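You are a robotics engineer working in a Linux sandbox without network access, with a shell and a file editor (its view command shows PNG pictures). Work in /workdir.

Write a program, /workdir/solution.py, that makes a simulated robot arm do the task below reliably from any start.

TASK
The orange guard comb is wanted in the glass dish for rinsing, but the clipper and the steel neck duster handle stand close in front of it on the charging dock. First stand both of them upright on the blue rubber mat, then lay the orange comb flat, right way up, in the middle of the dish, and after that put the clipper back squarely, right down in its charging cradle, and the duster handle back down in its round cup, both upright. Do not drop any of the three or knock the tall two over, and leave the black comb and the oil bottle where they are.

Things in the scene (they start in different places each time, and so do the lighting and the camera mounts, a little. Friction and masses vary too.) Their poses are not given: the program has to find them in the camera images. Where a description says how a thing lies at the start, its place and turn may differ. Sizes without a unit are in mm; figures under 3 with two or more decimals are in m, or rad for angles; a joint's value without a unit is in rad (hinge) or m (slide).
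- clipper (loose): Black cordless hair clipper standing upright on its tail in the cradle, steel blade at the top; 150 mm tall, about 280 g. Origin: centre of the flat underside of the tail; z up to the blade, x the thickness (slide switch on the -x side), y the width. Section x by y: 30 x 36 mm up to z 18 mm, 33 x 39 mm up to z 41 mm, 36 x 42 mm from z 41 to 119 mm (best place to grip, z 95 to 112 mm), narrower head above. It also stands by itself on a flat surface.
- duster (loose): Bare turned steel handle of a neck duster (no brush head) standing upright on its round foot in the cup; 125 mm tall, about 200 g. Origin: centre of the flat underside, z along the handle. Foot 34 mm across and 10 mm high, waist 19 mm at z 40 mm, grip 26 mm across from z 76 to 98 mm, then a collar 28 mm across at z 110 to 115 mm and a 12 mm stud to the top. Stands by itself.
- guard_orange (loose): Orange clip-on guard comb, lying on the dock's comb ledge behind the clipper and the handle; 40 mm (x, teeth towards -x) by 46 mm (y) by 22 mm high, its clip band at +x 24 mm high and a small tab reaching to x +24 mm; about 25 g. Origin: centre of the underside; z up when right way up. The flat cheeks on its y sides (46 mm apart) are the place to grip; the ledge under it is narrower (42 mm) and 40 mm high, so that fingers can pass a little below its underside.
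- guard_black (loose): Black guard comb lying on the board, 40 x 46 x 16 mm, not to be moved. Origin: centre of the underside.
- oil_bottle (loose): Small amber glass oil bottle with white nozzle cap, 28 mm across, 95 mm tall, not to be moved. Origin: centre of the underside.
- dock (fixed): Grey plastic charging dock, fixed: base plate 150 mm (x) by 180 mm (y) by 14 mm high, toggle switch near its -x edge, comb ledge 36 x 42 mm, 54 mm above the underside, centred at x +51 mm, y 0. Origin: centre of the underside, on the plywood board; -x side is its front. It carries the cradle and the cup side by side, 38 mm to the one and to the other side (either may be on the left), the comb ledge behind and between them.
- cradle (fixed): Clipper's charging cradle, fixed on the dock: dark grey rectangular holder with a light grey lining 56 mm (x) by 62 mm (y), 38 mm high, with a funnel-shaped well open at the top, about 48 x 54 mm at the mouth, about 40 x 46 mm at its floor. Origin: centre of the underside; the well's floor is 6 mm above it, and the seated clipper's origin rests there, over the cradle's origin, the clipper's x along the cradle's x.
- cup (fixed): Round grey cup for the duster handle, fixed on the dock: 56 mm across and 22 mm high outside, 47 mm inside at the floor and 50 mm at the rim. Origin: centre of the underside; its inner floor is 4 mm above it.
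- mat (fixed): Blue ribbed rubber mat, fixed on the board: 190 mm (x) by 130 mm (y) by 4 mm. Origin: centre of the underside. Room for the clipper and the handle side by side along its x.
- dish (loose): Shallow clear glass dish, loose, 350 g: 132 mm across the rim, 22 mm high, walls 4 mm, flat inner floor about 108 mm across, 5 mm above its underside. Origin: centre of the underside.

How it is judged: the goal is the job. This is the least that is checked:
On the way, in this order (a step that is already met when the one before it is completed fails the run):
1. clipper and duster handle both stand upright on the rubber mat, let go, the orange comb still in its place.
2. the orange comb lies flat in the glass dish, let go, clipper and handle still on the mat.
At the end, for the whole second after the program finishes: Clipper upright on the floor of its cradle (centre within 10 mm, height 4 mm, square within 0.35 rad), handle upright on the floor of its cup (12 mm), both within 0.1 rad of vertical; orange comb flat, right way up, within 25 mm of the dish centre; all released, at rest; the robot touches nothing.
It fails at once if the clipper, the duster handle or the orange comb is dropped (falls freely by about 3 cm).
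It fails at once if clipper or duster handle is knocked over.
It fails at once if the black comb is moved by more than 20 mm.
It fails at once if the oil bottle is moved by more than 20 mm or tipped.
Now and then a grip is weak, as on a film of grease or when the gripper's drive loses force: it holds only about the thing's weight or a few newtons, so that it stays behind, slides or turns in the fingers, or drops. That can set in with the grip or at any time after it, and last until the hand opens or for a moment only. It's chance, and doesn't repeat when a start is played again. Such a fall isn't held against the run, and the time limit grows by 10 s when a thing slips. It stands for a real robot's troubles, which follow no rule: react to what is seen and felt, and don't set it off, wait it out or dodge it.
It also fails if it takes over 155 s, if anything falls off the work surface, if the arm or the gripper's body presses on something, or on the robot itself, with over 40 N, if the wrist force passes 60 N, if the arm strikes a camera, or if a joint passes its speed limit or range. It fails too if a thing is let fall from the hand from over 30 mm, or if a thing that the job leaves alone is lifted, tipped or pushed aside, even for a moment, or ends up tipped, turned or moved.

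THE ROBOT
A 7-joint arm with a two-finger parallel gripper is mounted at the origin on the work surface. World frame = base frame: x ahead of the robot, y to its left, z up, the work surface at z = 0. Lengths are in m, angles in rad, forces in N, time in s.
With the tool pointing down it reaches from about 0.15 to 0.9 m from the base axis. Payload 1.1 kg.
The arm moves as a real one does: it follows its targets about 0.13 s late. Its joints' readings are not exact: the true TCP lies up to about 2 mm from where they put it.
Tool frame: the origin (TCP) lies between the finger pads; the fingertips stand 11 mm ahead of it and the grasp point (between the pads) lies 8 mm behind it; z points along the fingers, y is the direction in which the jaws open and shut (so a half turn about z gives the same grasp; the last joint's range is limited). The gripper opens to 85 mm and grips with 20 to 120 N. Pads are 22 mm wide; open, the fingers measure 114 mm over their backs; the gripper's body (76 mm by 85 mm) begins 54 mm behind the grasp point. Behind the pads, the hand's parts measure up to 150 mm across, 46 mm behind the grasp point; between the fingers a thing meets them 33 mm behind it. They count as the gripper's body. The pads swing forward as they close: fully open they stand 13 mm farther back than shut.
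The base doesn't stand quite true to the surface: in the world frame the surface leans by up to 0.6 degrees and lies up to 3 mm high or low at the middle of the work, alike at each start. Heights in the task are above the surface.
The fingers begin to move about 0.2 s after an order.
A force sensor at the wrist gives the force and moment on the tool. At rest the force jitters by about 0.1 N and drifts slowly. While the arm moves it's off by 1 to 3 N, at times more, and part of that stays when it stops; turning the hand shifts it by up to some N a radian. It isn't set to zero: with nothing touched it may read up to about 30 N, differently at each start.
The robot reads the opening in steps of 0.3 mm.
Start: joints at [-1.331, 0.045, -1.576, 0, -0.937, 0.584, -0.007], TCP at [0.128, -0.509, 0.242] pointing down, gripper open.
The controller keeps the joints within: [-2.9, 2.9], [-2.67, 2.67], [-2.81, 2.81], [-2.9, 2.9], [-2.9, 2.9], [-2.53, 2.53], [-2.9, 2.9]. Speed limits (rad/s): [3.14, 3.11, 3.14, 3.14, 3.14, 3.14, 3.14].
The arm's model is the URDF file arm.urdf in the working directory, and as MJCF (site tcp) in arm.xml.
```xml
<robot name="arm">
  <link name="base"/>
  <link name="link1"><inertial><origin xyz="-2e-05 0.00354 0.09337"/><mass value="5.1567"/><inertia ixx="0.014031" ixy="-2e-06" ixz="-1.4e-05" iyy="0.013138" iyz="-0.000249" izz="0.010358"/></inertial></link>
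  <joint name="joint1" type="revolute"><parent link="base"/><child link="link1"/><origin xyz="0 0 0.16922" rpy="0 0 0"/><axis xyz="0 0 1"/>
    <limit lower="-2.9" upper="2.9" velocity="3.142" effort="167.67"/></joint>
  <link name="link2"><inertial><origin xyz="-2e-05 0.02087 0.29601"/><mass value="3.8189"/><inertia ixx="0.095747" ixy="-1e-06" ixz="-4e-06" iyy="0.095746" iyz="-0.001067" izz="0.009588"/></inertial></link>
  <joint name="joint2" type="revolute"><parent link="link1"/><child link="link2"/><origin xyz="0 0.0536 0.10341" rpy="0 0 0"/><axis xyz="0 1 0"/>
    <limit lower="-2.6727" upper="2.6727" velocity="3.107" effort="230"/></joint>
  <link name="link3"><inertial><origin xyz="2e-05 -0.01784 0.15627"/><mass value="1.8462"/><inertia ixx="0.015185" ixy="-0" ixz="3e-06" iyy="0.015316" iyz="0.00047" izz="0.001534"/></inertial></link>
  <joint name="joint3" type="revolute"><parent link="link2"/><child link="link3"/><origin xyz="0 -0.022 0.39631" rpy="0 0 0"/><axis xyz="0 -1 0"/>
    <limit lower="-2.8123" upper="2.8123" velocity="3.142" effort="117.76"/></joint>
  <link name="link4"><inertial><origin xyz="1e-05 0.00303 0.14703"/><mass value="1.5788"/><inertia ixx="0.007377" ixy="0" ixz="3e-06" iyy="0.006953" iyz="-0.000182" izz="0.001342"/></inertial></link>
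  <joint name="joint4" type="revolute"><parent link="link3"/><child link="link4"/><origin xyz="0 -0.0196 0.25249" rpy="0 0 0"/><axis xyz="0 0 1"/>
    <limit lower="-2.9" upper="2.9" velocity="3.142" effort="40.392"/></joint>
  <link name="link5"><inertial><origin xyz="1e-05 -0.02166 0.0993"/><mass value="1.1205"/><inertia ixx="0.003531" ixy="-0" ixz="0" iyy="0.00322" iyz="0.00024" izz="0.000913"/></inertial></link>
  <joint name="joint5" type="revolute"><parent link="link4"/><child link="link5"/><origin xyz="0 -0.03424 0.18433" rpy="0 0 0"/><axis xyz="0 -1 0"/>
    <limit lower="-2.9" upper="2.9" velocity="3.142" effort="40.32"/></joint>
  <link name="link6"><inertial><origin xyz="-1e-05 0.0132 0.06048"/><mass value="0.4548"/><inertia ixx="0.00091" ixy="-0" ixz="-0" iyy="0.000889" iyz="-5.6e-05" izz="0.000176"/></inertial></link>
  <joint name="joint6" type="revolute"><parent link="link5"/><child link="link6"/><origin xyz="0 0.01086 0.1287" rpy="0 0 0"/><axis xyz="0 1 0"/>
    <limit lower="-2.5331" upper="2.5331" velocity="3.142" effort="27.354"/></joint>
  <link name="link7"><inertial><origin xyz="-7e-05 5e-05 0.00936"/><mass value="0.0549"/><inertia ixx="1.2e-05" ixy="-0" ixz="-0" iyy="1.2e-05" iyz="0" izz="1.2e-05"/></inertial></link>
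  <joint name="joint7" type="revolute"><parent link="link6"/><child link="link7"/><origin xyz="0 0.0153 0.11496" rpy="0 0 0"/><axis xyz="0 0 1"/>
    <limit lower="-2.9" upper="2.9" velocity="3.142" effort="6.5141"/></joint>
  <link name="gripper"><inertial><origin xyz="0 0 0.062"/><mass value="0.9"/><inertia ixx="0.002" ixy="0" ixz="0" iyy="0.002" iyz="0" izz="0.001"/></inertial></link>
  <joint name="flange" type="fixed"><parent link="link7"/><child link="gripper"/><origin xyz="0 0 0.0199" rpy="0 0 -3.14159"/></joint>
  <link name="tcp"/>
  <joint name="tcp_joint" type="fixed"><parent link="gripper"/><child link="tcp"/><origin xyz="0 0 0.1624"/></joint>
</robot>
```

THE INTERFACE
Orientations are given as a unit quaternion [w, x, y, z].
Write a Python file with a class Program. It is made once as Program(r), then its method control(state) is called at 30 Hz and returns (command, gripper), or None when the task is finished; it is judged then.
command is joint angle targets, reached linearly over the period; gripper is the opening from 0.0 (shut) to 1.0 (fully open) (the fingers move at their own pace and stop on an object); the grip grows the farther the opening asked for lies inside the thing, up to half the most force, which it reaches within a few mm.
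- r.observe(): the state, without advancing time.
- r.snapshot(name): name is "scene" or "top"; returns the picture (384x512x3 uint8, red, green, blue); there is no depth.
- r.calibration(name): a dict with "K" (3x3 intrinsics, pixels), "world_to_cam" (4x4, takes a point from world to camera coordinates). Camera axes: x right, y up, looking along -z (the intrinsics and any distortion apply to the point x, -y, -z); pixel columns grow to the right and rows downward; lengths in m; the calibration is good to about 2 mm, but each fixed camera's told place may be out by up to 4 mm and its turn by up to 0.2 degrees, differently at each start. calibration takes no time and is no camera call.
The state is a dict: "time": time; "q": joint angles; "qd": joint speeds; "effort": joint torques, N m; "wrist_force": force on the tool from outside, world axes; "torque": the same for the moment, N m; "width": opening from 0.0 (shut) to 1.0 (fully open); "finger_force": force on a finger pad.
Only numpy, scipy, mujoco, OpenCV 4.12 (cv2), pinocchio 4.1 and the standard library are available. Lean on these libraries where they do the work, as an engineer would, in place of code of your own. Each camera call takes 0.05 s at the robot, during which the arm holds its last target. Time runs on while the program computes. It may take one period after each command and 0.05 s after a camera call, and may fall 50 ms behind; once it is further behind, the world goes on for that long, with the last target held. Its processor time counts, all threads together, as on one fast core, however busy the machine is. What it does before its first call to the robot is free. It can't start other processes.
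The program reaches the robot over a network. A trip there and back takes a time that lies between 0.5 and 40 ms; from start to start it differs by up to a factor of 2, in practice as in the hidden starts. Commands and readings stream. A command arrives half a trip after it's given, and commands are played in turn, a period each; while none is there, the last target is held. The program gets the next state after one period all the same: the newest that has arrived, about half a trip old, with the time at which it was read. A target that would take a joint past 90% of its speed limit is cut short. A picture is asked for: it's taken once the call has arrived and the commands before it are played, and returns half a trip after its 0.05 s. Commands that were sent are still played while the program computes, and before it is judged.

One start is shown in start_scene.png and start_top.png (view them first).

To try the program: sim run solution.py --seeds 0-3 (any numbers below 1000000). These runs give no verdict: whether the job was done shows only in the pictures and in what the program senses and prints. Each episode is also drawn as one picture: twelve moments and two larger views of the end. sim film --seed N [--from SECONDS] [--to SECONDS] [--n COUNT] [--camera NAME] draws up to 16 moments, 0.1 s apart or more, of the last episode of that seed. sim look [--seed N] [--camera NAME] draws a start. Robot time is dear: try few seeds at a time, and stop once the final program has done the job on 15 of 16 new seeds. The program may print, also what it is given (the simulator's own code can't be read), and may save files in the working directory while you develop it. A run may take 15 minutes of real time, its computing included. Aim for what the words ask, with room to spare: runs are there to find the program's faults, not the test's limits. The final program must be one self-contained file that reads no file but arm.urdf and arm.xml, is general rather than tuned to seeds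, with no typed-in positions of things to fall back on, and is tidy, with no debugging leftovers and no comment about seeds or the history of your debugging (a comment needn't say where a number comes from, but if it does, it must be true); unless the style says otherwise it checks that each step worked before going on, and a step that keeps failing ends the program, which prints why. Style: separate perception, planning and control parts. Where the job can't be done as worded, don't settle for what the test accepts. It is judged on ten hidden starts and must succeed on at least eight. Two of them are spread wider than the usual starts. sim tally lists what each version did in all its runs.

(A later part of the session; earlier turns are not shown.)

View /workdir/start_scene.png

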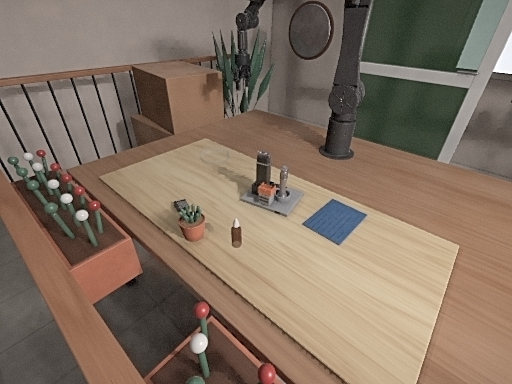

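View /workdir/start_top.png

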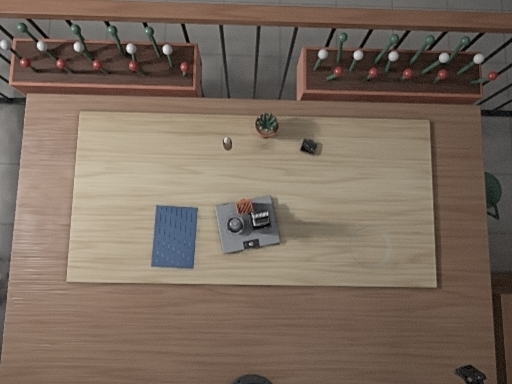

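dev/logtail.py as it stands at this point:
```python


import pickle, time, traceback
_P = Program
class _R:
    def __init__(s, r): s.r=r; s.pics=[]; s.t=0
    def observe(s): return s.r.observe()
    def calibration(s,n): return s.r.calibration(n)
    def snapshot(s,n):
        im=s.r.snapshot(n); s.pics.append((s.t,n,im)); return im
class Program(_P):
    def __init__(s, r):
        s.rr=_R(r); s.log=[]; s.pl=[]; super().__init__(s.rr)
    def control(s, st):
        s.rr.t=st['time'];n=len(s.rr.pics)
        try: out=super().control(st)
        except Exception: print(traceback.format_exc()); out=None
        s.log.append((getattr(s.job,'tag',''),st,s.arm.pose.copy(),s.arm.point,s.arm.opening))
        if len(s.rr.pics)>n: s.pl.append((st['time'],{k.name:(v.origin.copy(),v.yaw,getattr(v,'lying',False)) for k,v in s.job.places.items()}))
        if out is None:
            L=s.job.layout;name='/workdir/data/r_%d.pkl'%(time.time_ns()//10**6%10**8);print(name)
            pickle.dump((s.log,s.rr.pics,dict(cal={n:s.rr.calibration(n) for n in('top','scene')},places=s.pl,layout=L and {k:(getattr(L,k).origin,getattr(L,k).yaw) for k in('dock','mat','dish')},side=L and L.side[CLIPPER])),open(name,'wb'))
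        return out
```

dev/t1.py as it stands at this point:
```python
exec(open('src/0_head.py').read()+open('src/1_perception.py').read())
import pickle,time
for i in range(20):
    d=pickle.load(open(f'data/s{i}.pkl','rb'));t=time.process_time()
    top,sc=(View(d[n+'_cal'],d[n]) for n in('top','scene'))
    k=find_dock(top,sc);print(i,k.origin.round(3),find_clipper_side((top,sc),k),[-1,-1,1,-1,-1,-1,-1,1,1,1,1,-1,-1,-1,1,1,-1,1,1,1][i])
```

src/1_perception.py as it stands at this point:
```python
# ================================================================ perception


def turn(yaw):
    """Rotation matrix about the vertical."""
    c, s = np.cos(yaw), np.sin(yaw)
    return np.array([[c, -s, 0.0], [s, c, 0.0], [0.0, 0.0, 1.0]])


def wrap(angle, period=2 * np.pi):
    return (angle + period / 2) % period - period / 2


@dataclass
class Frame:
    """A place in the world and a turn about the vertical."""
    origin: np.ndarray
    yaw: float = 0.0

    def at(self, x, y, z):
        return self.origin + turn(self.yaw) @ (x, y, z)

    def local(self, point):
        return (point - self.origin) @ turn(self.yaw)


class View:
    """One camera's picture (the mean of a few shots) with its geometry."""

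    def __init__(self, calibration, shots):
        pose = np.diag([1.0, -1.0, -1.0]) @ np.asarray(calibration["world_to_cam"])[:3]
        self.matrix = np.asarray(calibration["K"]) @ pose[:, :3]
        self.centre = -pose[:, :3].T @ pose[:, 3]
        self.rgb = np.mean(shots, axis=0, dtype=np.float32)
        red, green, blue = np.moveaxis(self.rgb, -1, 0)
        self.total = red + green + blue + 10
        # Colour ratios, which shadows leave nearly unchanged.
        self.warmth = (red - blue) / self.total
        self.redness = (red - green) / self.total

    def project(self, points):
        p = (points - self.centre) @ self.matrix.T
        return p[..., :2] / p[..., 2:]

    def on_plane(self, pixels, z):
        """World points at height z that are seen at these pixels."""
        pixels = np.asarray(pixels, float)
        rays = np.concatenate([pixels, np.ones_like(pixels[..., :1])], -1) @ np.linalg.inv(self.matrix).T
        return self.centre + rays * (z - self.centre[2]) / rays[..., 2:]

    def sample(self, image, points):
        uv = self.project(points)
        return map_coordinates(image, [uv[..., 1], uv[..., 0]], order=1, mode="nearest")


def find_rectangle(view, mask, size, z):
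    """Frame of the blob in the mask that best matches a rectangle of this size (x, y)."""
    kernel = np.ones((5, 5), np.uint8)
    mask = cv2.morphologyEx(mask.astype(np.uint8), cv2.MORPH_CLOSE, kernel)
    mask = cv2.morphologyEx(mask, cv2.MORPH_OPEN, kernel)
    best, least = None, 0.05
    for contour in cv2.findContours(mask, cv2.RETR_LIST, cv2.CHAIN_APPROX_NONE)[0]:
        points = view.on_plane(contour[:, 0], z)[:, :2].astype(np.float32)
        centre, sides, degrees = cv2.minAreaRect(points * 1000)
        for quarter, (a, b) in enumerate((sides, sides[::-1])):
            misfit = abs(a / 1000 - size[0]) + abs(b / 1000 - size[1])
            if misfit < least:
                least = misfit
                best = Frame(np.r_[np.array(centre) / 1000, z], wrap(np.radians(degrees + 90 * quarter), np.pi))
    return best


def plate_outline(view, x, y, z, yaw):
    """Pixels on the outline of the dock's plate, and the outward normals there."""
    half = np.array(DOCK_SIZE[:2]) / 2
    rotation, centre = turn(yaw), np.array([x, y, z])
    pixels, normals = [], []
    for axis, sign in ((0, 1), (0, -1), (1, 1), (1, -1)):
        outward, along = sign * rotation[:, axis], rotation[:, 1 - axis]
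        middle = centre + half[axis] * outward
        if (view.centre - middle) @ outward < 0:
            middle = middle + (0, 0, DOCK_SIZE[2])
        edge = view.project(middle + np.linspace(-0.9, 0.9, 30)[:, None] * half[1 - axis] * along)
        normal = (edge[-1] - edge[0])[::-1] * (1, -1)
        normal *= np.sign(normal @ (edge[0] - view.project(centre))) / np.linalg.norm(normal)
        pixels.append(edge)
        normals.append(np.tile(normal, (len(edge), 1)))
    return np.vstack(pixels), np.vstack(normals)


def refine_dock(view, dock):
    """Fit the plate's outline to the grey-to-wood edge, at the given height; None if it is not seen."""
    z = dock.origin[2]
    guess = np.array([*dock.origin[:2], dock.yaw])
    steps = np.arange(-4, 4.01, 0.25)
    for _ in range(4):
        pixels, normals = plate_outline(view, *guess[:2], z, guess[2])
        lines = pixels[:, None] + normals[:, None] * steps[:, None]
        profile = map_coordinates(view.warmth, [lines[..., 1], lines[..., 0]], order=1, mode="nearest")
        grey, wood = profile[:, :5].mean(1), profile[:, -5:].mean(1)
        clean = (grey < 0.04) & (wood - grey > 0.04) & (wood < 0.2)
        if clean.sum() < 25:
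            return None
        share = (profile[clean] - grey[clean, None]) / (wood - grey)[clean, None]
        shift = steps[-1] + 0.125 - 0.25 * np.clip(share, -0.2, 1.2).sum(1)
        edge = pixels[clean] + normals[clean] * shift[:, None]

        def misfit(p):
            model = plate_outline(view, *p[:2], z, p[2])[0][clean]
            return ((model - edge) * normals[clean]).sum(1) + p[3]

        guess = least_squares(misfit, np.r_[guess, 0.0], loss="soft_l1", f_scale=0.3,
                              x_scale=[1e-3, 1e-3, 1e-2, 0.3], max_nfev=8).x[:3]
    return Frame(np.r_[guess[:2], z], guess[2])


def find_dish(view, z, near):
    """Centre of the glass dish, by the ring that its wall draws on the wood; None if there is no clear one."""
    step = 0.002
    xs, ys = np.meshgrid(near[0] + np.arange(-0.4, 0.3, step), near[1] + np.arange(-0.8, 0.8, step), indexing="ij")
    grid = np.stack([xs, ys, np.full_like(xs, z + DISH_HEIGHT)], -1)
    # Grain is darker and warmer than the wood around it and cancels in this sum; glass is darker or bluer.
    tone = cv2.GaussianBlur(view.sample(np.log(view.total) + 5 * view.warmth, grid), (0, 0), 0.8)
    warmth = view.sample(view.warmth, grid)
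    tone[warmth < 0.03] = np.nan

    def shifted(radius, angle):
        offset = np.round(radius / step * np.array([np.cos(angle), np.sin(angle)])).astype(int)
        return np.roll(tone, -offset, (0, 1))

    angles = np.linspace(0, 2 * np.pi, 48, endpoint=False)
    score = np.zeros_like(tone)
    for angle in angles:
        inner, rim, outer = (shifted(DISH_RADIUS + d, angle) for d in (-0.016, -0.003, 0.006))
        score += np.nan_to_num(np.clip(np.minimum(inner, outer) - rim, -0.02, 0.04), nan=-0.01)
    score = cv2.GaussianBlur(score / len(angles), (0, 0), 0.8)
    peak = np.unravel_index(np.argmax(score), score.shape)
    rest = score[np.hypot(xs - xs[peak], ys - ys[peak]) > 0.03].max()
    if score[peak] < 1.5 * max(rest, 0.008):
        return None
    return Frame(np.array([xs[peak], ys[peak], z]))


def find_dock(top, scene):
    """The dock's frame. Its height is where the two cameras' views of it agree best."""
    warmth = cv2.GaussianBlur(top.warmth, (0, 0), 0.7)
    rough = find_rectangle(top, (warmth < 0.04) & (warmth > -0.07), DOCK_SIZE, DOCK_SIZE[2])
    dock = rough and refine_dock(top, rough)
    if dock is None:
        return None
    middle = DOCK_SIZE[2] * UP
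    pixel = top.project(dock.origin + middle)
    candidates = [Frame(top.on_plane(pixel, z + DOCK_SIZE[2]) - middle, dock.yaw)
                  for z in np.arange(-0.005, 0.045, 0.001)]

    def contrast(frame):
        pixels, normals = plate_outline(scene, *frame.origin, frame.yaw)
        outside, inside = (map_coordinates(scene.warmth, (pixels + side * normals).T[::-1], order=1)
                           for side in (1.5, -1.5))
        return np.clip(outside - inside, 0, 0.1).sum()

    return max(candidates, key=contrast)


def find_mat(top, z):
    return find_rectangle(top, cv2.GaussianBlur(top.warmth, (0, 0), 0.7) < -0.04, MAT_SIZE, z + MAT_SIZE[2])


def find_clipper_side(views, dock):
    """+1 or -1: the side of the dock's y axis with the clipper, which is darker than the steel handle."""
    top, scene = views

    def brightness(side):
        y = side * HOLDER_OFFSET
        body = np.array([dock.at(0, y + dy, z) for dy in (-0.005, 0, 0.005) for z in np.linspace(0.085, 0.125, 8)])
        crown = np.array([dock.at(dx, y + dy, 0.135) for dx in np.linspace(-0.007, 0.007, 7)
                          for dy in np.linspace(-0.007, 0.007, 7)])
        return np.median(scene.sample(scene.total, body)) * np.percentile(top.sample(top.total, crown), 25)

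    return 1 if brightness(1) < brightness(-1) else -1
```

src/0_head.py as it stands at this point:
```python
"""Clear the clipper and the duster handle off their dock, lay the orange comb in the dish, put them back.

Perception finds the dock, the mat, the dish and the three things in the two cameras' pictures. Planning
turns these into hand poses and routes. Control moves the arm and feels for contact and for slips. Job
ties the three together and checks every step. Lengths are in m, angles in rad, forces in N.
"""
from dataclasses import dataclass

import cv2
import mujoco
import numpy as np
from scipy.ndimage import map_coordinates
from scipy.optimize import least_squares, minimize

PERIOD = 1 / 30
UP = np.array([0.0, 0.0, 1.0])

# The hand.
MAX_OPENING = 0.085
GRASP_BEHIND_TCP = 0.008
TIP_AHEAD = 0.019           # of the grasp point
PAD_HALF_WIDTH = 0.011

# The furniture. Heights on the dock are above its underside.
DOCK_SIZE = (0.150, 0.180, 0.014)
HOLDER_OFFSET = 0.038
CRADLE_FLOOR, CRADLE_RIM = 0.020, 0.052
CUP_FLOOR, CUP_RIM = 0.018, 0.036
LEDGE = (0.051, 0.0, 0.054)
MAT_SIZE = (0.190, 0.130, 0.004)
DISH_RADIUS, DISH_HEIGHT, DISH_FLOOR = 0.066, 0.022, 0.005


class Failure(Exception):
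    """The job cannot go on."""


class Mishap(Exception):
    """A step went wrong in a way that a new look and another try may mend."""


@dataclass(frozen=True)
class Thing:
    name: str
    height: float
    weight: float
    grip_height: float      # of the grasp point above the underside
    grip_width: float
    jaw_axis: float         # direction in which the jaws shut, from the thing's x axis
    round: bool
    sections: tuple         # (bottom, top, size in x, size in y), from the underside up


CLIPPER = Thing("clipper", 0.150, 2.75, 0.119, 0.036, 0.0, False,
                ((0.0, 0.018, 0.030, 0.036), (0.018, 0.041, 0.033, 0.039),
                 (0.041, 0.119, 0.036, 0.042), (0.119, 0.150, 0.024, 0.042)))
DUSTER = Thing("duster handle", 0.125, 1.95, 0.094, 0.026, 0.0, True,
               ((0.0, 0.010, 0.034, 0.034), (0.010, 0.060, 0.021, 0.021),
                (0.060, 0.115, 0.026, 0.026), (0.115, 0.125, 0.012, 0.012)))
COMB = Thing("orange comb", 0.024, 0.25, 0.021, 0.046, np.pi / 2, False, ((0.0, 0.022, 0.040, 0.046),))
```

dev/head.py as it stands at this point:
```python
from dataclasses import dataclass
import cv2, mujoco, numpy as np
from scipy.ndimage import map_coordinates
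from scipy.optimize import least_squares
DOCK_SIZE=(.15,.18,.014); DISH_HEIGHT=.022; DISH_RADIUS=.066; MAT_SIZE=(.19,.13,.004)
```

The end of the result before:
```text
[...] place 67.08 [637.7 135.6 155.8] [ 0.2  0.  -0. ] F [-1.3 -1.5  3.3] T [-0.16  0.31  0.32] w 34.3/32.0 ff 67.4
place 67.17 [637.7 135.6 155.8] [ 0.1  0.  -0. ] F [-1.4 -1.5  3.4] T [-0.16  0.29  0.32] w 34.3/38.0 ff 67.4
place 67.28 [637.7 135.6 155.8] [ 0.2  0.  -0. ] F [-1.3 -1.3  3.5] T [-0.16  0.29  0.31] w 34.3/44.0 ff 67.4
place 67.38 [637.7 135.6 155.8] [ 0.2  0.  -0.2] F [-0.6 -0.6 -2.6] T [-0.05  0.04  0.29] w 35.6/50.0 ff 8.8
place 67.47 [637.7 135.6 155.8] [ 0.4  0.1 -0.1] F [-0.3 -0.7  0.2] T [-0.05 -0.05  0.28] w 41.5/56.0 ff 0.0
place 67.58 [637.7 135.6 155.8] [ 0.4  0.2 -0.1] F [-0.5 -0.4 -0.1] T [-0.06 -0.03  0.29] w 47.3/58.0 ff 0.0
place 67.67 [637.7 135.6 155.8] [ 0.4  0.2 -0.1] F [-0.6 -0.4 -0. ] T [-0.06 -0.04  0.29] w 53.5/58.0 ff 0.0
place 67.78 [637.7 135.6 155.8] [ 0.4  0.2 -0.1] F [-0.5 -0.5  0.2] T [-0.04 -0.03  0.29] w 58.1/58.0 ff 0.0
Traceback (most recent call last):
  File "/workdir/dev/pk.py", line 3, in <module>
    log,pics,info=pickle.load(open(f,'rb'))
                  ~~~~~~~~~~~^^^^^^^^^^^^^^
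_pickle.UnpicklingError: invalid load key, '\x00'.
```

```bash
cd /workdir; rm data/r_16311926.pkl; sed -i "s/(time.time_ns()\/\/10\*\*6%10\*\*8)/(time.time_ns()\/\/10**9%10**6*10000+int(abs(st['wrist_force'][0])*1e4)%10000)/" dev/logtail.py; cat > dev/ev.py <<'E'
import pickle,sys,numpy as np
for f in sys.argv[1:]:
    log,pics,info=pickle.load(open(f,'rb'));last=-99
    for i in range(3,len(log)-8):
        a,b=log[i-1],log[i]
        if 'carry' in b[0] and 'carry' in log[i-3][0] and abs(a[1]['finger_force']-b[1]['finger_force'])>2.5 and i>last+8:
            last=i;print(f)
            for tag,st,pose,pt,op in log[i-2:i+8]:print('  ',tag,'%.2f'%st['time'],(pt*1e3).round(0),(st['wrist_force']-log[0][1]['wrist_force']).round(1),'w %.1f ff %.1f'%(st['width']*85,st['finger_force']))
E
python dev/ev.py data/r_*
```

```text
data/r_16143323.pkl
   duster handle carry 59.22 [ 437. -263.  154.] [-0.2 -0.2 -0.2] w 24.8 ff 59.0
   duster handle carry 59.25 [ 437. -262.  155.] [ 0.3 -1.  -0.6] w 24.8 ff 59.0
   duster handle carry 59.28 [ 438. -261.  156.] [ 0.3 -1.  -1.4] w 25.5 ff 32.4
   duster handle carry 59.32 [ 439. -259.  156.] [-0.3 -1.5 -2.2] w 26.1 ff 15.9
   duster handle carry 59.35 [ 440. -256.  156.] [-0.8 -1.4 -2.5] w 26.4 ff 13.3
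   duster handle carry 59.38 [ 442. -252.  156.] [-0.5 -1.1 -2. ] w 26.4 ff 12.6
   duster handle carry 59.42 [ 444. -247.  156.] [-0.2 -1.6 -1.2] w 26.8 ff 12.1
   duster handle carry 59.45 [ 447. -241.  156.] [-0.1  0.2 -1.7] w 25.1 ff 58.8
   duster handle carry 59.48 [ 451. -234.  156.] [-0.6 -1.4 -1.7] w 25.1 ff 58.8
   duster handle carry 59.52 [ 455. -226.  156.] [ 0.1 -1.3 -2.4] w 25.1 ff 58.8
data/r_16145419.pkl
   duster handle carry 18.46 [556. 104. 157.] [ 3.1  0.3 -2.6] w 24.8 ff 59.0
   duster handle carry 18.49 [556. 106. 157.] [ 0.9  0.2 -2.3] w 24.8 ff 59.2
   duster handle carry 18.52 [555. 108. 157.] [-1.  -0.5 -2.5] w 24.8 ff 45.9
   duster handle carry 18.56 [555. 111. 157.] [-0.7 -1.2 -1.5] w 25.8 ff 20.9
   duster handle carry 18.59 [554. 114. 157.] [ 0.2 -1.5 -2.1] w 26.1 ff 16.5
   duster handle carry 18.62 [552. 118. 156.] [ 0.6 -1.  -2.6] w 26.1 ff 15.6
   duster handle carry 18.66 [549. 123. 156.] [ 1.4 -1.3 -2.7] w 26.1 ff 14.9
   duster handle carry 18.69 [546. 129. 156.] [-2.4 -1.5 -1.8] w 24.8 ff 59.1
   duster handle carry 18.73 [541. 136. 155.] [-0.8 -1.7 -1.9] w 24.8 ff 58.8
   duster handle carry 18.76 [536. 144. 155.] [ 0.4 -1.7 -2.3] w 24.8 ff 58.8
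data/r_16152566.pkl
   clipper carry 64.61 [535. 309. 197.] [ 2.4 -1.6 -2. ] w 34.6 ff 59.9
   clipper carry 64.64 [545. 299. 197.] [-2.2 -0.3 -3.3] w 34.6 ff 58.8
   clipper carry 64.67 [555. 289. 197.] [-1.7  0.  -3.6] w 34.9 ff 48.6
   clipper carry 64.71 [565. 279. 197.] [-0.9 -0.7 -1.5] w 35.3 ff 21.0
   clipper carry 64.74 [575. 270. 197.] [-0.4 -1.5 -3.1] w 34.3 ff 56.3
   clipper carry 64.78 [584. 260. 197.] [-1.1 -1.  -2.3] w 34.3 ff 66.5
   clipper carry 64.81 [593. 252. 197.] [-1.  -1.6 -1.7] w 34.3 ff 66.5
   clipper carry 64.84 [601. 244. 197.] [-0.3 -2.2 -1.9] w 34.3 ff 66.5
   clipper carry 64.88 [608. 236. 197.] [-0.2 -1.6 -2.5] w 34.3 ff 66.5
   clipper carry 64.91 [615. 230. 197.] [ 1.1 -1.7 -2.3] w 34.3 ff 66.5
```

```bash
cd /workdir; python - <<'E'
s=open('src/1_perception.py').read()
s=s.replace('''    """A place in the world and a turn about the vertical."""
    origin: np.ndarray
    yaw: float = 0.0
''','''    """A place in the world and a turn about the vertical.

    For a thing that is lying, the origin is under its tail and the yaw points from there to its head.
    """
    origin: np.ndarray
    yaw: float = 0.0
    lying: bool = False
''')
s=s.replace("def __init__(self, calibration, shots):","def __init__(self, calibration, shots, correction=0.0):").replace("self.centre = -pose[:, :3].T @ pose[:, 3]","self.centre = correction - pose[:, :3].T @ pose[:, 3]")
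s=s.replace('''        self.rgb = np.mean(shots, axis=0, dtype=np.float32)
        red, green, blue = np.moveaxis(self.rgb, -1, 0)
''','''        red, green, blue = np.moveaxis(np.mean(shots, axis=0, dtype=np.float32), -1, 0)
''')
s+='''def ramp(value, low, high):
    return np.clip((value - low) / (high - low), 0, 1)


def is_bare(top, points):
    """Whether the top camera sees only wood, lit or shaded, or mat at these points."""
    warmth, total = top.sample(top.warmth, points), top.sample(top.total, points)
    wood = warmth > 0.04
    dark = (total < 0.42 * np.percentile(total, 75)) & (warmth > -0.04)
    return (dark | wood & (top.sample(top.redness, points) > 0.13)).sum() < 4


def solid(thing, frame):
    """The corners of each of the thing's sections, in the world."""
    angles = np.arange(8) * np.pi / 4
    ring = (np.c_[np.cos(angles), np.sin(angles)] * 0.52 if thing.round
            else np.array([[1, 1], [1, -1], [-1, -1], [-1, 1]]) * 0.5)
    corners = np.array([[(*point, z) for z in (bottom, top) for point in ring * size]
                        for bottom, top, *size in thing.sections])
    if frame.lying:
        corners = corners[..., ::-1] + thing.lying_radius * UP
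    return frame.origin + corners @ turn(frame.yaw).T


def silhouette(view, thing, frame):
    """The window of the picture that holds the thing, and the share of each pixel in it that the thing covers."""
    fine = 4
    pixels = view.project(solid(thing, frame))
    size = np.array(view.total.shape[::-1])
    low = np.clip(np.floor(pixels.min((0, 1))).astype(int) - 1, 0, size - 1)
    high = np.clip(np.ceil(pixels.max((0, 1))).astype(int) + 2, low + 1, size)
    canvas = np.zeros((high - low)[::-1] * fine, np.uint8)
    for section in pixels:
        polygon = np.round(((section - low + 0.5) * fine - 0.5) * 16).astype(np.int32)
        cv2.fillConvexPoly(canvas, cv2.convexHull(polygon), 255, shift=4)
    cover = cv2.resize(canvas, tuple(high - low), interpolation=cv2.INTER_AREA) / 255
    return np.s_[low[1]:high[1], low[0]:high[0]], cover


def change(view, reference):
    """0 to 1 for each pixel: how surely it shows something new, rather than a shadow or nothing."""
    colour = np.abs(view.warmth - reference.warmth)
    light = np.log(view.total / reference.total)
    shade = np.abs(reference.warmth) * 0.15
    return np.max([ramp(colour - shade, 0.005, 0.045), ramp(-light, 0.55, 0.9), ramp(light, 0.4, 0.7)], axis=0)


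class Finder:
    """Finds one thing by matching its silhouette in both pictures against those taken before any was moved."""

    WEIGHTS = (1.0, 0.4)        # top, scene

    def __init__(self, thing, views, reference, hidden, support):
        """hidden: (thing, frame) pairs whose pixels tell nothing. support: height of the ground at a point."""
        self.thing, self.views, self.reference, self.support = thing, views, reference, support
        self.votes = []
        for view, before in zip(views, reference):
            seen = ramp(view.redness, 0.07, 0.15) if thing is COMB else change(view, before)
            blind = np.zeros_like(seen)
            for other, frame in hidden:
                window, cover = silhouette(view, other, frame)
                blind[window] += cover
            self.votes.append((2 * seen - 1) * (cv2.dilate(blind, np.ones((3, 3))) == 0))

    def score(self, frame):
        total = 0.0
        for view, votes, weight in zip(self.views, self.votes, self.WEIGHTS):
            window, cover = silhouette(view, self.thing, frame)
            total += weight * (votes[window] * cover).sum()
        return total

    def agreement(self, frame):
        """-1 to 1: how well the silhouette is filled, in the camera that agrees less."""
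        shares = []
        for view, votes in zip(self.views, self.votes):
            window, cover = silhouette(view, self.thing, frame)
            visible = (cover * (votes[window] != 0)).sum()
            if visible > 0.3 * cover.sum():
                shares.append((votes[window] * cover).sum() / visible)
        return min(shares, default=-1.0)

    def fit(self, guess, turning):
        """The best matching frame near the guess, at the same height."""
        pivot = self.thing.height / 2 if guess.lying else 0.0

        def frame(p):
            middle = Frame(guess.at(pivot + p[0], p[1], 0), guess.yaw + (30 * p[2] if turning else 0))
            return Frame(middle.at(-pivot, 0, 0), middle.yaw, guess.lying)

        count = 3 if turning else 2
        simplex = np.vstack([np.zeros(count), 0.005 * np.eye(count)])
        return frame(minimize(lambda p: -self.score(frame(p)), simplex[0], method="Nelder-Mead",
                              options={"initial_simplex": simplex, "xatol": 3e-4, "fatol": 1, "maxfev": 90}).x)
'''
open('src/1_perception.py','w').write(s)
s=open('src/0_head.py').read()
s=s.replace('''underside up


''','''underside up
    lying_radius: float = 0.0


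''').replace("0.024, 0.042)))","0.024, 0.042)), 0.019)").replace("0.012, 0.012)))","0.012, 0.012)), 0.015)")
open('src/0_head.py','w').write(s)
E
cat > dev/t3.py <<'E'
exec(open('src/0_head.py').read()+open('src/1_perception.py').read())
import pickle,glob,time
T={t.name:t for t in(CLIPPER,DUSTER,COMB)}
ims=[]
for f in sorted(glob.glob('data/r_*')):
    log,pics,info=pickle.load(open(f,'rb'));dock=Frame(*info['layout']['dock'])
    def views(t,c=(0,0)): return [View(info['cal'][n],[p[2] for p in pics if p[0]==t and p[1]==n],k) for n,k in zip(('top','scene'),c)]
    P=info['places'];c=[]
    for v in views(P[0][0]):
        g=refine_dock(v,dock);g=refine_dock(v,g);c.append(dock.origin-g.origin)
    ref=views(P[1][0],c);out=[]
    for k,name in((1,'orange comb'),(4,'orange comb'),(3,'clipper'),(3,'duster handle')):
        t,pl=P[k];fr=Frame(*pl[name][:2])
        hid=[(T[n],Frame(*p[:2])) for n,p in pl.items() if n!=name]
        if name!='orange comb':hid+=[(T[n],Frame(*p[:2])) for n,p in P[1][1].items()]
        t0=time.process_time();F=Finder(T[name],views(t,c),ref,hid,None);g=F.fit(fr,name!='duster handle')
        out.append('%5.1f %5.1f %5.2f a%5.2f'%(*(fr.local(g.origin)[:2]*1e3),g.yaw-fr.yaw,F.agreement(g)))
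        if k==3 and name=='clipper' or k==4:
            F=Finder(T[name],views(t,c),ref,[],None)
            for v,vo in zip(F.views,F.votes):
                u=v.project(Frame(*info['layout']['mat' if k==3 else 'dish']).at(0,0,.05)).astype(int);ims.append(cv2.resize((vo[u[1]-45:u[1]+45,u[0]-45:u[0]+45]*127+128).astype(np.uint8),None,fx=2,fy=2))
    print(f[-12:-4],' | '.join(out),'%.2f'%(time.process_time()-t0))
cv2.imwrite('pics/ev.png',np.vstack([np.hstack(ims[i*8:i*8+8]) for i in range(len(ims)//8)]))
E
python dev/t3.py
```

View /workdir/pics/ev.png

```text
15936120  -0.7  -1.9 -0.07 a 0.23 |   1.0   0.4 -0.05 a 0.24 |   3.8  -3.3  0.07 a 0.70 |   2.4  -3.2  0.00 a 0.38 0.04
15936621  -3.1  -1.3  0.17 a 0.35 |  -2.2  -0.1 -0.04 a 0.42 |   5.0   0.4 -0.28 a 0.60 |   1.2  -2.7  0.00 a 0.33 0.03
15937393  -1.0  -2.2 -0.13 a 0.26 |   0.5  -2.6  0.02 a 0.21 |   4.7  -2.2 -0.17 a 0.50 |   3.1  -3.1  0.00 a 0.28 0.03
15939131   0.6  -2.0 -0.11 a 0.37 |   0.3  -1.1  0.06 a 0.14 |   5.6   1.6  0.15 a 0.84 |   3.2  -0.0  0.00 a 0.33 0.03
16141579  -3.4  -1.9 -0.10 a-0.09 |  -0.9  -3.3  0.01 a 0.05 |   3.6   1.6  0.04 a 0.62 |   6.9   1.4  0.00 a 0.40 0.03
16143323  -4.5  -0.4  0.17 a 0.53 |  -1.4  -0.7 -0.03 a 0.57 |   7.1  -0.2 -0.20 a 0.74 |   1.2  -1.2  0.00 a 0.29 0.03
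16145419  -0.2  -1.7 -0.19 a 0.17 |   1.8  -3.4  0.04 a 0.22 |   4.6   0.6  0.06 a 0.89 |   0.2  -1.5  0.00 a 0.52 0.03
16152566  -1.3   2.7  0.10 a 0.07 |   3.6  -2.3  0.09 a 0.22 |   5.9  -0.1  0.16 a 0.68 |   3.5   4.7  0.00 a 0.63 0.04
16308101   1.4  -2.0 -0.10 a 0.28 |   0.4  -0.9  0.07 a 0.25 |   6.8  -0.8 -0.05 a 0.85 |   3.0  -1.2  0.00 a 0.17 0.04
16309142  -2.4   0.1 -0.26 a 0.38 |  -1.4  -1.7 -0.00 a 0.27 |   3.2  -0.4 -0.19 a 0.79 |   2.2   0.8  0.00 a 0.51 0.04
```

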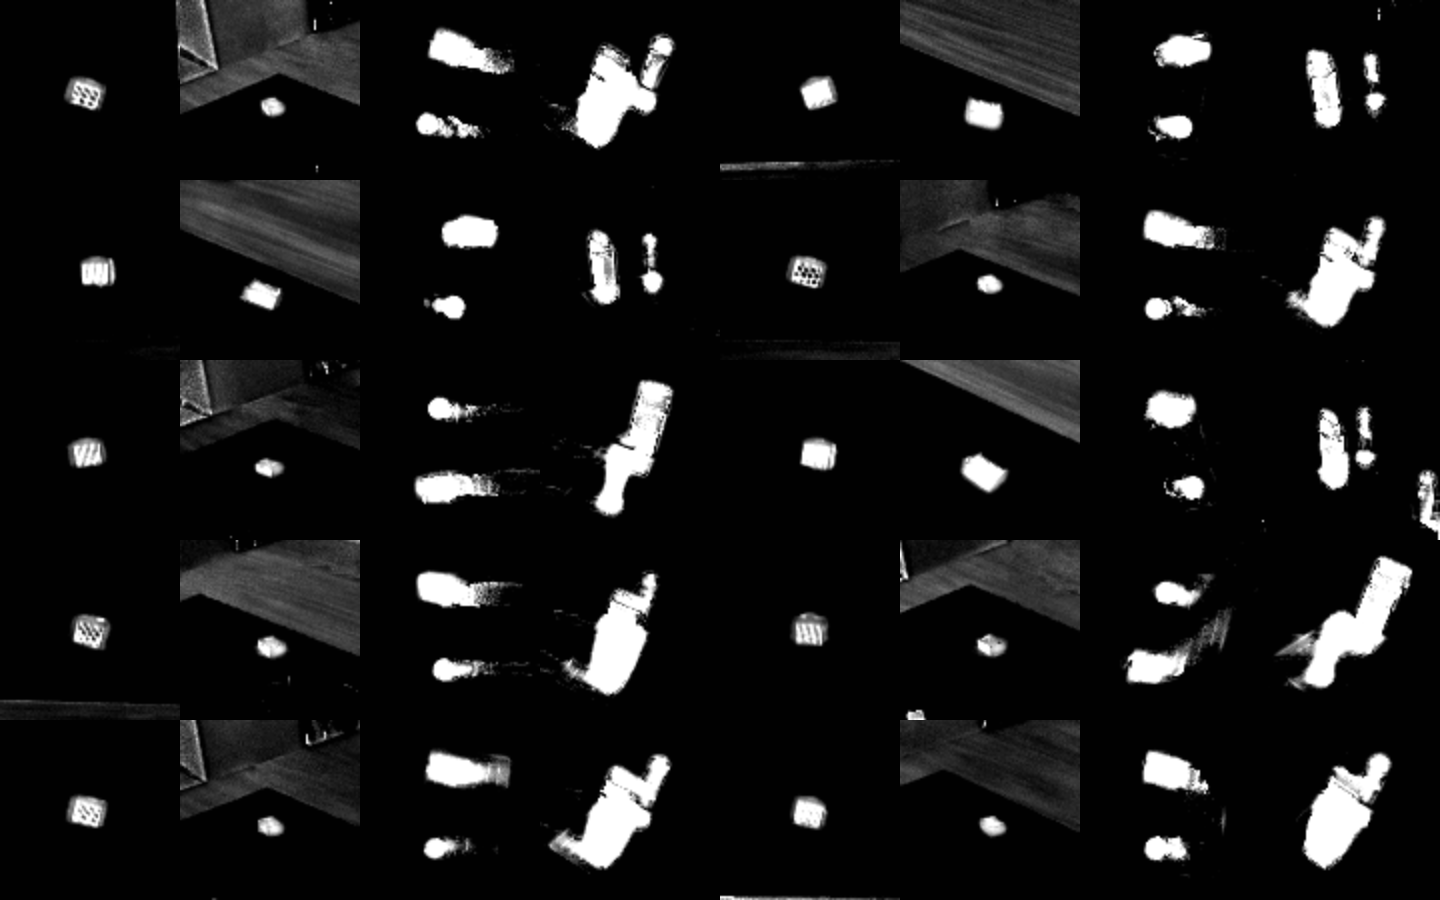

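```bash
cd /workdir; python - <<'E'
s=open('src/1_perception.py').read()
a=s.index("    colour = np.abs(view.warmth");b=s.index("class Finder")
s=s[:a]+'''    on_mat = reference.warmth < -0.05
    fading = np.abs(view.warmth - reference.warmth) / np.maximum(np.abs(reference.warmth), 0.06)
    darkening = np.log(reference.total / view.total)
    # The glossy mat mirrors what stands on it, so there only a full loss of its blue counts.
    return np.where(on_mat, ramp(fading, 0.45, 0.85), np.maximum(ramp(fading, 0.15, 0.5), ramp(darkening, 0.5, 0.8)))


'''+s[b:]
s=s.replace("ramp(view.redness, 0.07, 0.15)","ramp(cv2.GaussianBlur(view.redness, (0, 0), 0.7), 0.05, 0.12)")
open('src/1_perception.py','w').write(s)
s=open('dev/t3.py').read()
s=s[:s.index("        if k==3 and")]+'''        if k==3 and name=='clipper' and len(ims)<20:
            F=Finder(T[name],views(t,c),ref,[],None)
            for v,vo,n in zip(F.views,F.votes,('top','scene')):
                u=v.project(Frame(*info['layout']['mat']).at(0,0,.06)).astype(int);W=np.s_[u[1]-40:u[1]+40,u[0]-40:u[0]+40]
                rgb=[p[2] for p in pics if p[0]==t and p[1]==n][0]
                for im in(rgb[...,::-1],np.dstack([(vo*127+128).astype(np.uint8)]*3)):
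                    im=cv2.resize(im[W],None,fx=4,fy=4,interpolation=cv2.INTER_CUBIC)
                    for nn in('clipper','duster handle'):
                        for sec in v.project(solid(T[nn],Frame(*pl[nn][:2]))):cv2.polylines(im,[cv2.convexHull(((sec-u+40.5)*4-.5).round().astype(np.int32))],True,(0,0,255))
                    ims.append(im)
    print(f[-12:-4],' | '.join(out),'%.2f'%(time.process_time()-t0))
cv2.imwrite('pics/ev.png',np.vstack([np.hstack(ims[i*4:i*4+4]) for i in range(len(ims)//4)]))
'''
open('dev/t3.py','w').write(s)
E
python dev/t3.py
```

View /workdir/pics/ev.png

```text
15936120   0.1  -1.5 -0.05 a 0.73 |   0.7  -1.1 -0.04 a 0.65 |   3.4  -2.4  0.00 a 0.15 |   2.9  -3.0  0.00 a-0.34 0.05
15936621  -1.7  -0.1  0.15 a 0.66 |  -1.7   0.2  0.06 a 0.62 |   6.5  -2.0 -0.13 a 0.18 |   2.0  -2.1  0.00 a-0.17 0.05
15937393   0.1  -2.1 -0.04 a 0.73 |  -0.4  -1.6  0.04 a 0.42 |   5.3  -7.9 -0.21 a 0.42 |   1.9  -4.9  0.00 a-0.24 0.05
15939131   1.4  -1.0 -0.02 a 0.75 |   0.2  -0.9  0.05 a 0.65 |   5.6   3.3 -0.04 a 0.25 |   3.5  -2.1  0.00 a-0.25 0.06
16141579  -1.2  -2.3 -0.09 a 0.53 |  -1.1  -2.7  0.00 a 0.42 |   3.2   1.8 -0.04 a 0.10 |   5.3   0.5  0.00 a-0.31 0.06
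16143323  -2.2   0.1  0.14 a 0.83 |  -1.0  -0.6 -0.06 a 0.76 |   6.1  -3.0 -0.02 a 0.24 |   0.4  -3.9  0.00 a-0.29 0.06
16145419   0.6  -1.3 -0.11 a 0.71 |   1.4  -2.7 -0.03 a 0.76 |   4.9   1.0  0.05 a 0.42 |   0.6  -3.4  0.00 a-0.15 0.03
16152566   0.7   0.7  0.04 a 0.55 |   3.7  -2.0  0.02 a 0.73 |   5.4   0.3  0.13 a 0.16 |   2.7   2.6  0.00 a-0.04 0.03
16308101   2.9  -1.7 -0.08 a 0.68 |   0.2  -1.0  0.04 a 0.67 |   6.5  -0.8  0.09 a 0.73 |   3.5  -1.9  0.00 a-0.36 0.03
16309142  -1.2   0.6 -0.16 a 0.70 |  -0.8  -1.3 -0.08 a 0.67 |   3.8   0.6  0.02 a 0.35 |   3.8  -0.4  0.00 a-0.29 0.03
```

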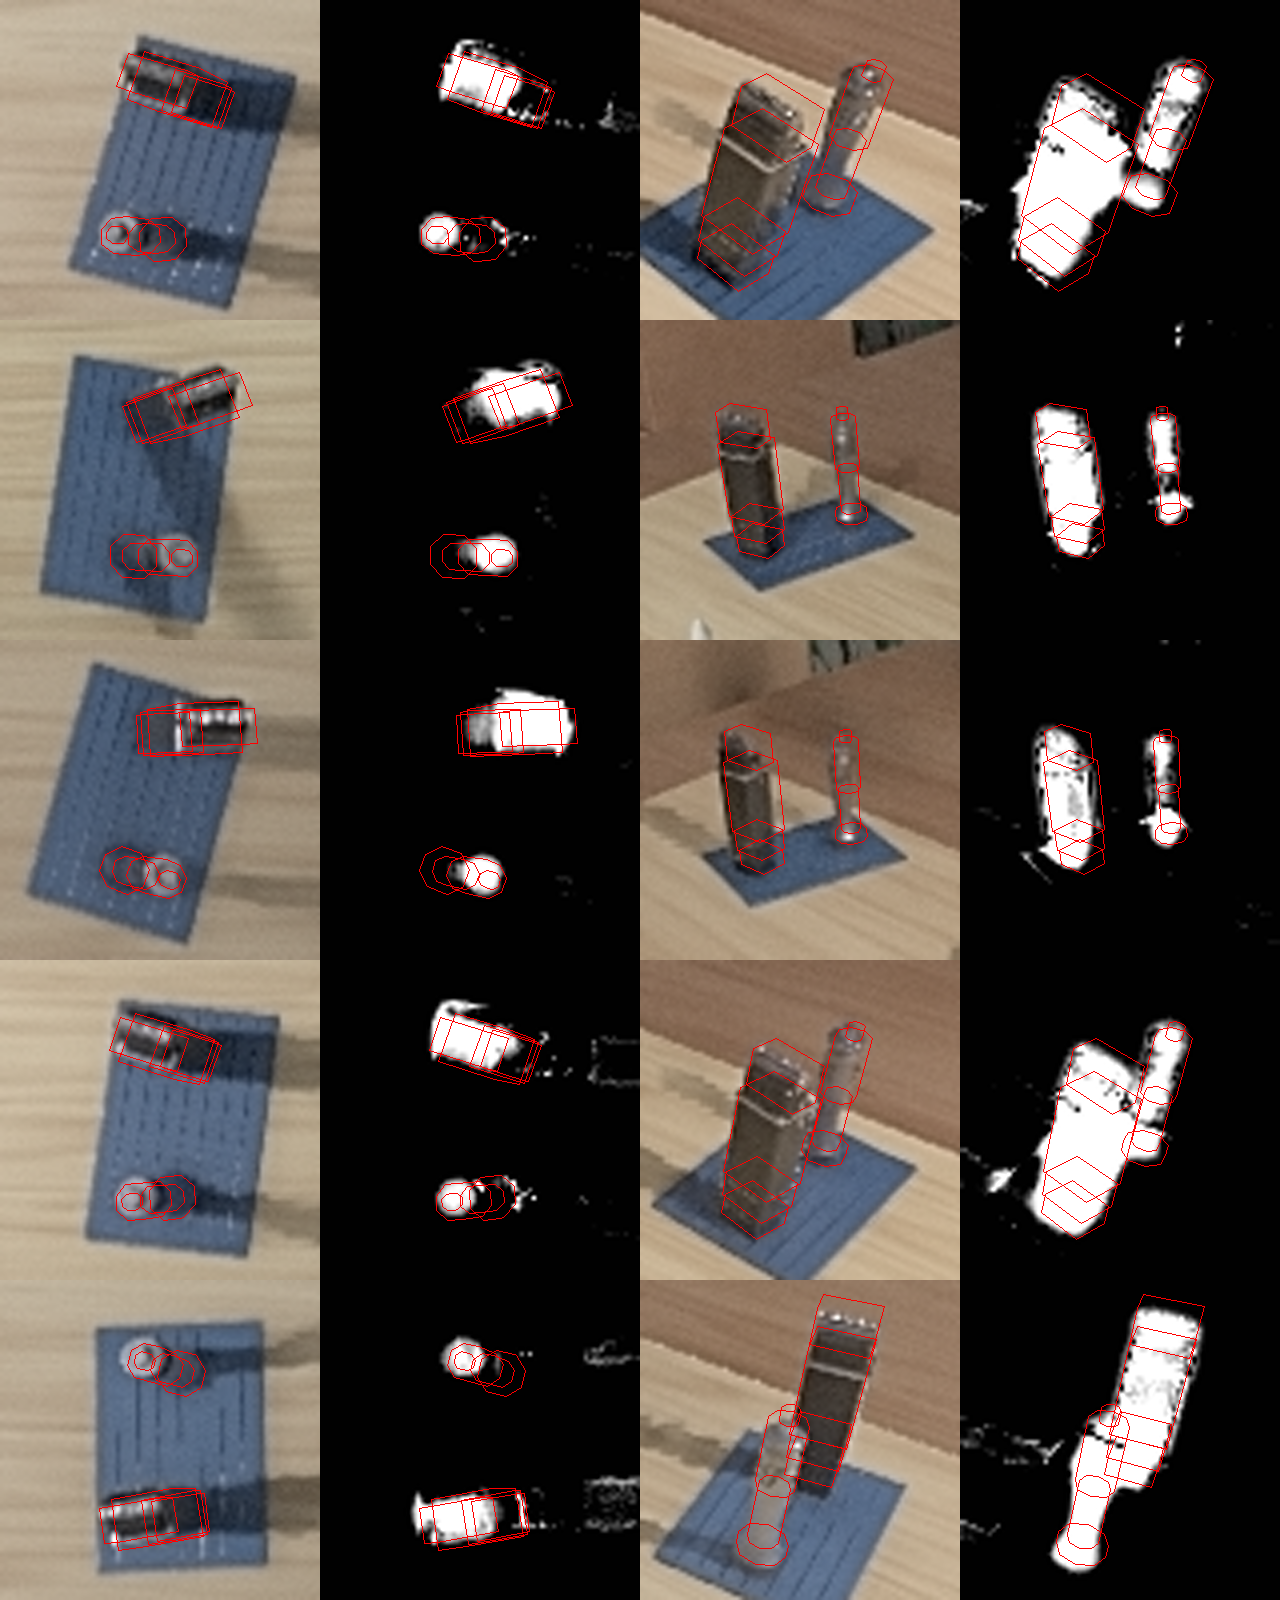

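```bash
cd /workdir; python - <<'E'
s=open('src/1_perception.py').read()
a=s.index("    on_mat = reference");b=s.index("class Finder")
s=s[:a]+'''    fading = np.abs(view.warmth - reference.warmth) / np.maximum(np.abs(reference.warmth), 0.06)
    light = np.log(view.total / reference.total)
    brighter_than_mat = ramp(light, 0.15, 0.35) * (reference.warmth < -0.05)
    return np.max([ramp(fading, 0.15, 0.5), ramp(-light, 0.5, 0.8), brighter_than_mat], axis=0)


def resemblance(views, reference, thing, frame):
    """The correlation of now and then around the upper half of a standing thing, in the camera with the lower one."""
    upper = replace(thing, sections=[s for s in thing.sections if s[1] > thing.height / 2])
    scores = []
    for pair in zip(views, reference):
        window, _ = silhouette(pair[0], upper, frame)
        now, then = (cv2.GaussianBlur(np.log(view.total), (0, 0), 1.2)[window].ravel() for view in pair)
        scores.append(np.corrcoef(now, then)[0, 1])
    return scores


'''+s[b:]
s+='''
    def search(self, yaw, near):
        """The best matching frame among the new blobs near a point; yaw is what a standing thing last had."""
        top, thing = self.views[0], self.thing
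        mask = cv2.morphologyEx((self.votes[0] > 0).astype(np.uint8), cv2.MORPH_CLOSE, np.ones((5, 5), np.uint8))
        count, labels = cv2.connectedComponents(mask)
        blobs = [top.on_plane(np.argwhere(labels == i)[:, ::-1], near[2]) for i in range(1, count)
                 if 25 < (labels == i).sum() < 2500]
        blobs = [blob for blob in blobs if np.linalg.norm(blob.mean(0) - near) < 0.45]
        if thing is COMB:
            blobs.sort(key=lambda blob: -top.sample(top.redness, blob).mean())
        else:
            blobs.sort(key=len, reverse=True)
        frames = []
        for blob in blobs[:3]:
            pixel, ground = top.project(blob.mean(0)), self.support(blob.mean(0))
            middle = top.on_plane(pixel, ground + thing.height / 2)
            frames.append(self.fit(Frame(np.r_[middle[:2], self.support(middle)], yaw), thing is COMB))
            if thing is not COMB:
                axis = np.linalg.svd(blob - blob.mean(0), full_matrices=False)[2][0]
                middle = top.on_plane(pixel, ground + thing.lying_radius) - thing.lying_radius * UP
                ends = [self.fit(Frame(middle - way * thing.height / 2, np.arctan2(way[1], way[0]), True), True)
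                        for way in (axis, -axis)]
                frames.append(max(ends, key=self.head_brightness if thing is CLIPPER else self.score))
        return max(frames, key=self.score, default=None)

    def head_brightness(self, frame):
        """How bright the lying clipper is where its steel band and blade would be."""
        points = np.array([frame.at(x, y, 0.03) for x in np.linspace(0.112, 0.142, 12) for y in (-0.008, 0, 0.008)])
        return np.percentile(self.views[0].sample(self.views[0].total, points), 80)


'''
s=s.replace("self.thing, self.views, self.reference, self.support = thing, views, reference, support","self.thing, self.views, self.support = thing, views, support")
open('src/1_perception.py','w').write(s)
s=open('src/0_head.py').read()
s=s.replace("import dataclass","import dataclass, replace").replace("(0.119, 0.150, 0.024, 0.042)","(0.119, 0.146, 0.026, 0.040)").replace('0.25, 0.021,','0.25, 0.019,')
open('src/0_head.py','w').write(s)
s=open('dev/t3.py').read()
s=s.replace("    print(f[-12","""    for nn in('clipper','duster handle'):
        out.append(str([np.round(resemblance(views(P[k][0],c),ref,T[nn],Frame(*P[1][1][nn][:2])),2).tolist() for k in(4,6)]))
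    print(f[-12""")
open('dev/t3.py','w').write(s)
E
python dev/t3.py | cut -c60-
```

```text
5 |   3.9  -2.7  0.06 a 0.78 |   1.9  -3.3  0.00 a 0.50 | [[0.4, 0.28], [0.92, 0.91]] | [[-0.07, 0.67], [0.95, 0.99]] 0.09
2 |   5.1   0.2 -0.27 a 0.68 |   0.6  -3.2  0.00 a 0.39 | [[0.18, -0.0], [0.96, 0.97]] | [[-0.33, 0.56], [0.96, 0.95]] 0.07
2 |   4.9  -3.2 -0.23 a 0.66 |   3.1  -3.0  0.00 a 0.30 | [[-0.26, 0.08], [0.91, 0.91]] | [[-0.32, 0.53], [0.89, 0.91]] 0.08
5 |   6.8   2.7  0.03 a 0.89 |   3.2  -0.0  0.00 a 0.42 | [[0.13, 0.1], [0.97, 0.92]] | [[0.16, 0.75], [0.88, 0.93]] 0.08
2 |   3.9   2.6  0.04 a 0.71 |   7.1   0.6  0.00 a 0.41 | [[0.06, -0.02], [0.98, 0.99]] | [[0.38, -0.1], [0.95, 0.96]] 0.08
6 |   7.7  -1.0 -0.22 a 0.79 |   0.8  -1.9  0.00 a 0.31 | [[0.39, 0.15], [0.98, 0.99]] | [[-0.42, -0.29], [0.71, 0.92]] 0.07
6 |   4.8  -0.5  0.06 a 0.92 |   0.3  -2.0  0.00 a-0.01 | [[0.1, 0.08], [0.93, 0.89]] | [[-0.2, 0.49], [0.5, 0.96]] 0.07
3 |   6.5  -0.1  0.15 a 0.79 |   3.5   4.7  0.00 a 0.68 | [[0.47, 0.46], [0.78, 0.96]] | [[-0.2, 0.25], [0.99, 0.99]] 0.09
7 |   7.6  -0.4 -0.08 a 0.90 |   2.8  -0.7  0.00 a 0.38 | [[0.23, 0.34], [0.93, 0.96]] | [[0.13, 0.7], [0.96, 0.96]] 0.07
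7 |   3.2  -0.8 -0.21 a 0.85 |   2.0   0.7  0.00 a 0.52 | [[-0.28, 0.02], [0.94, 0.89]] | [[-0.18, 0.53], [0.76, 0.94]] 0.09
```

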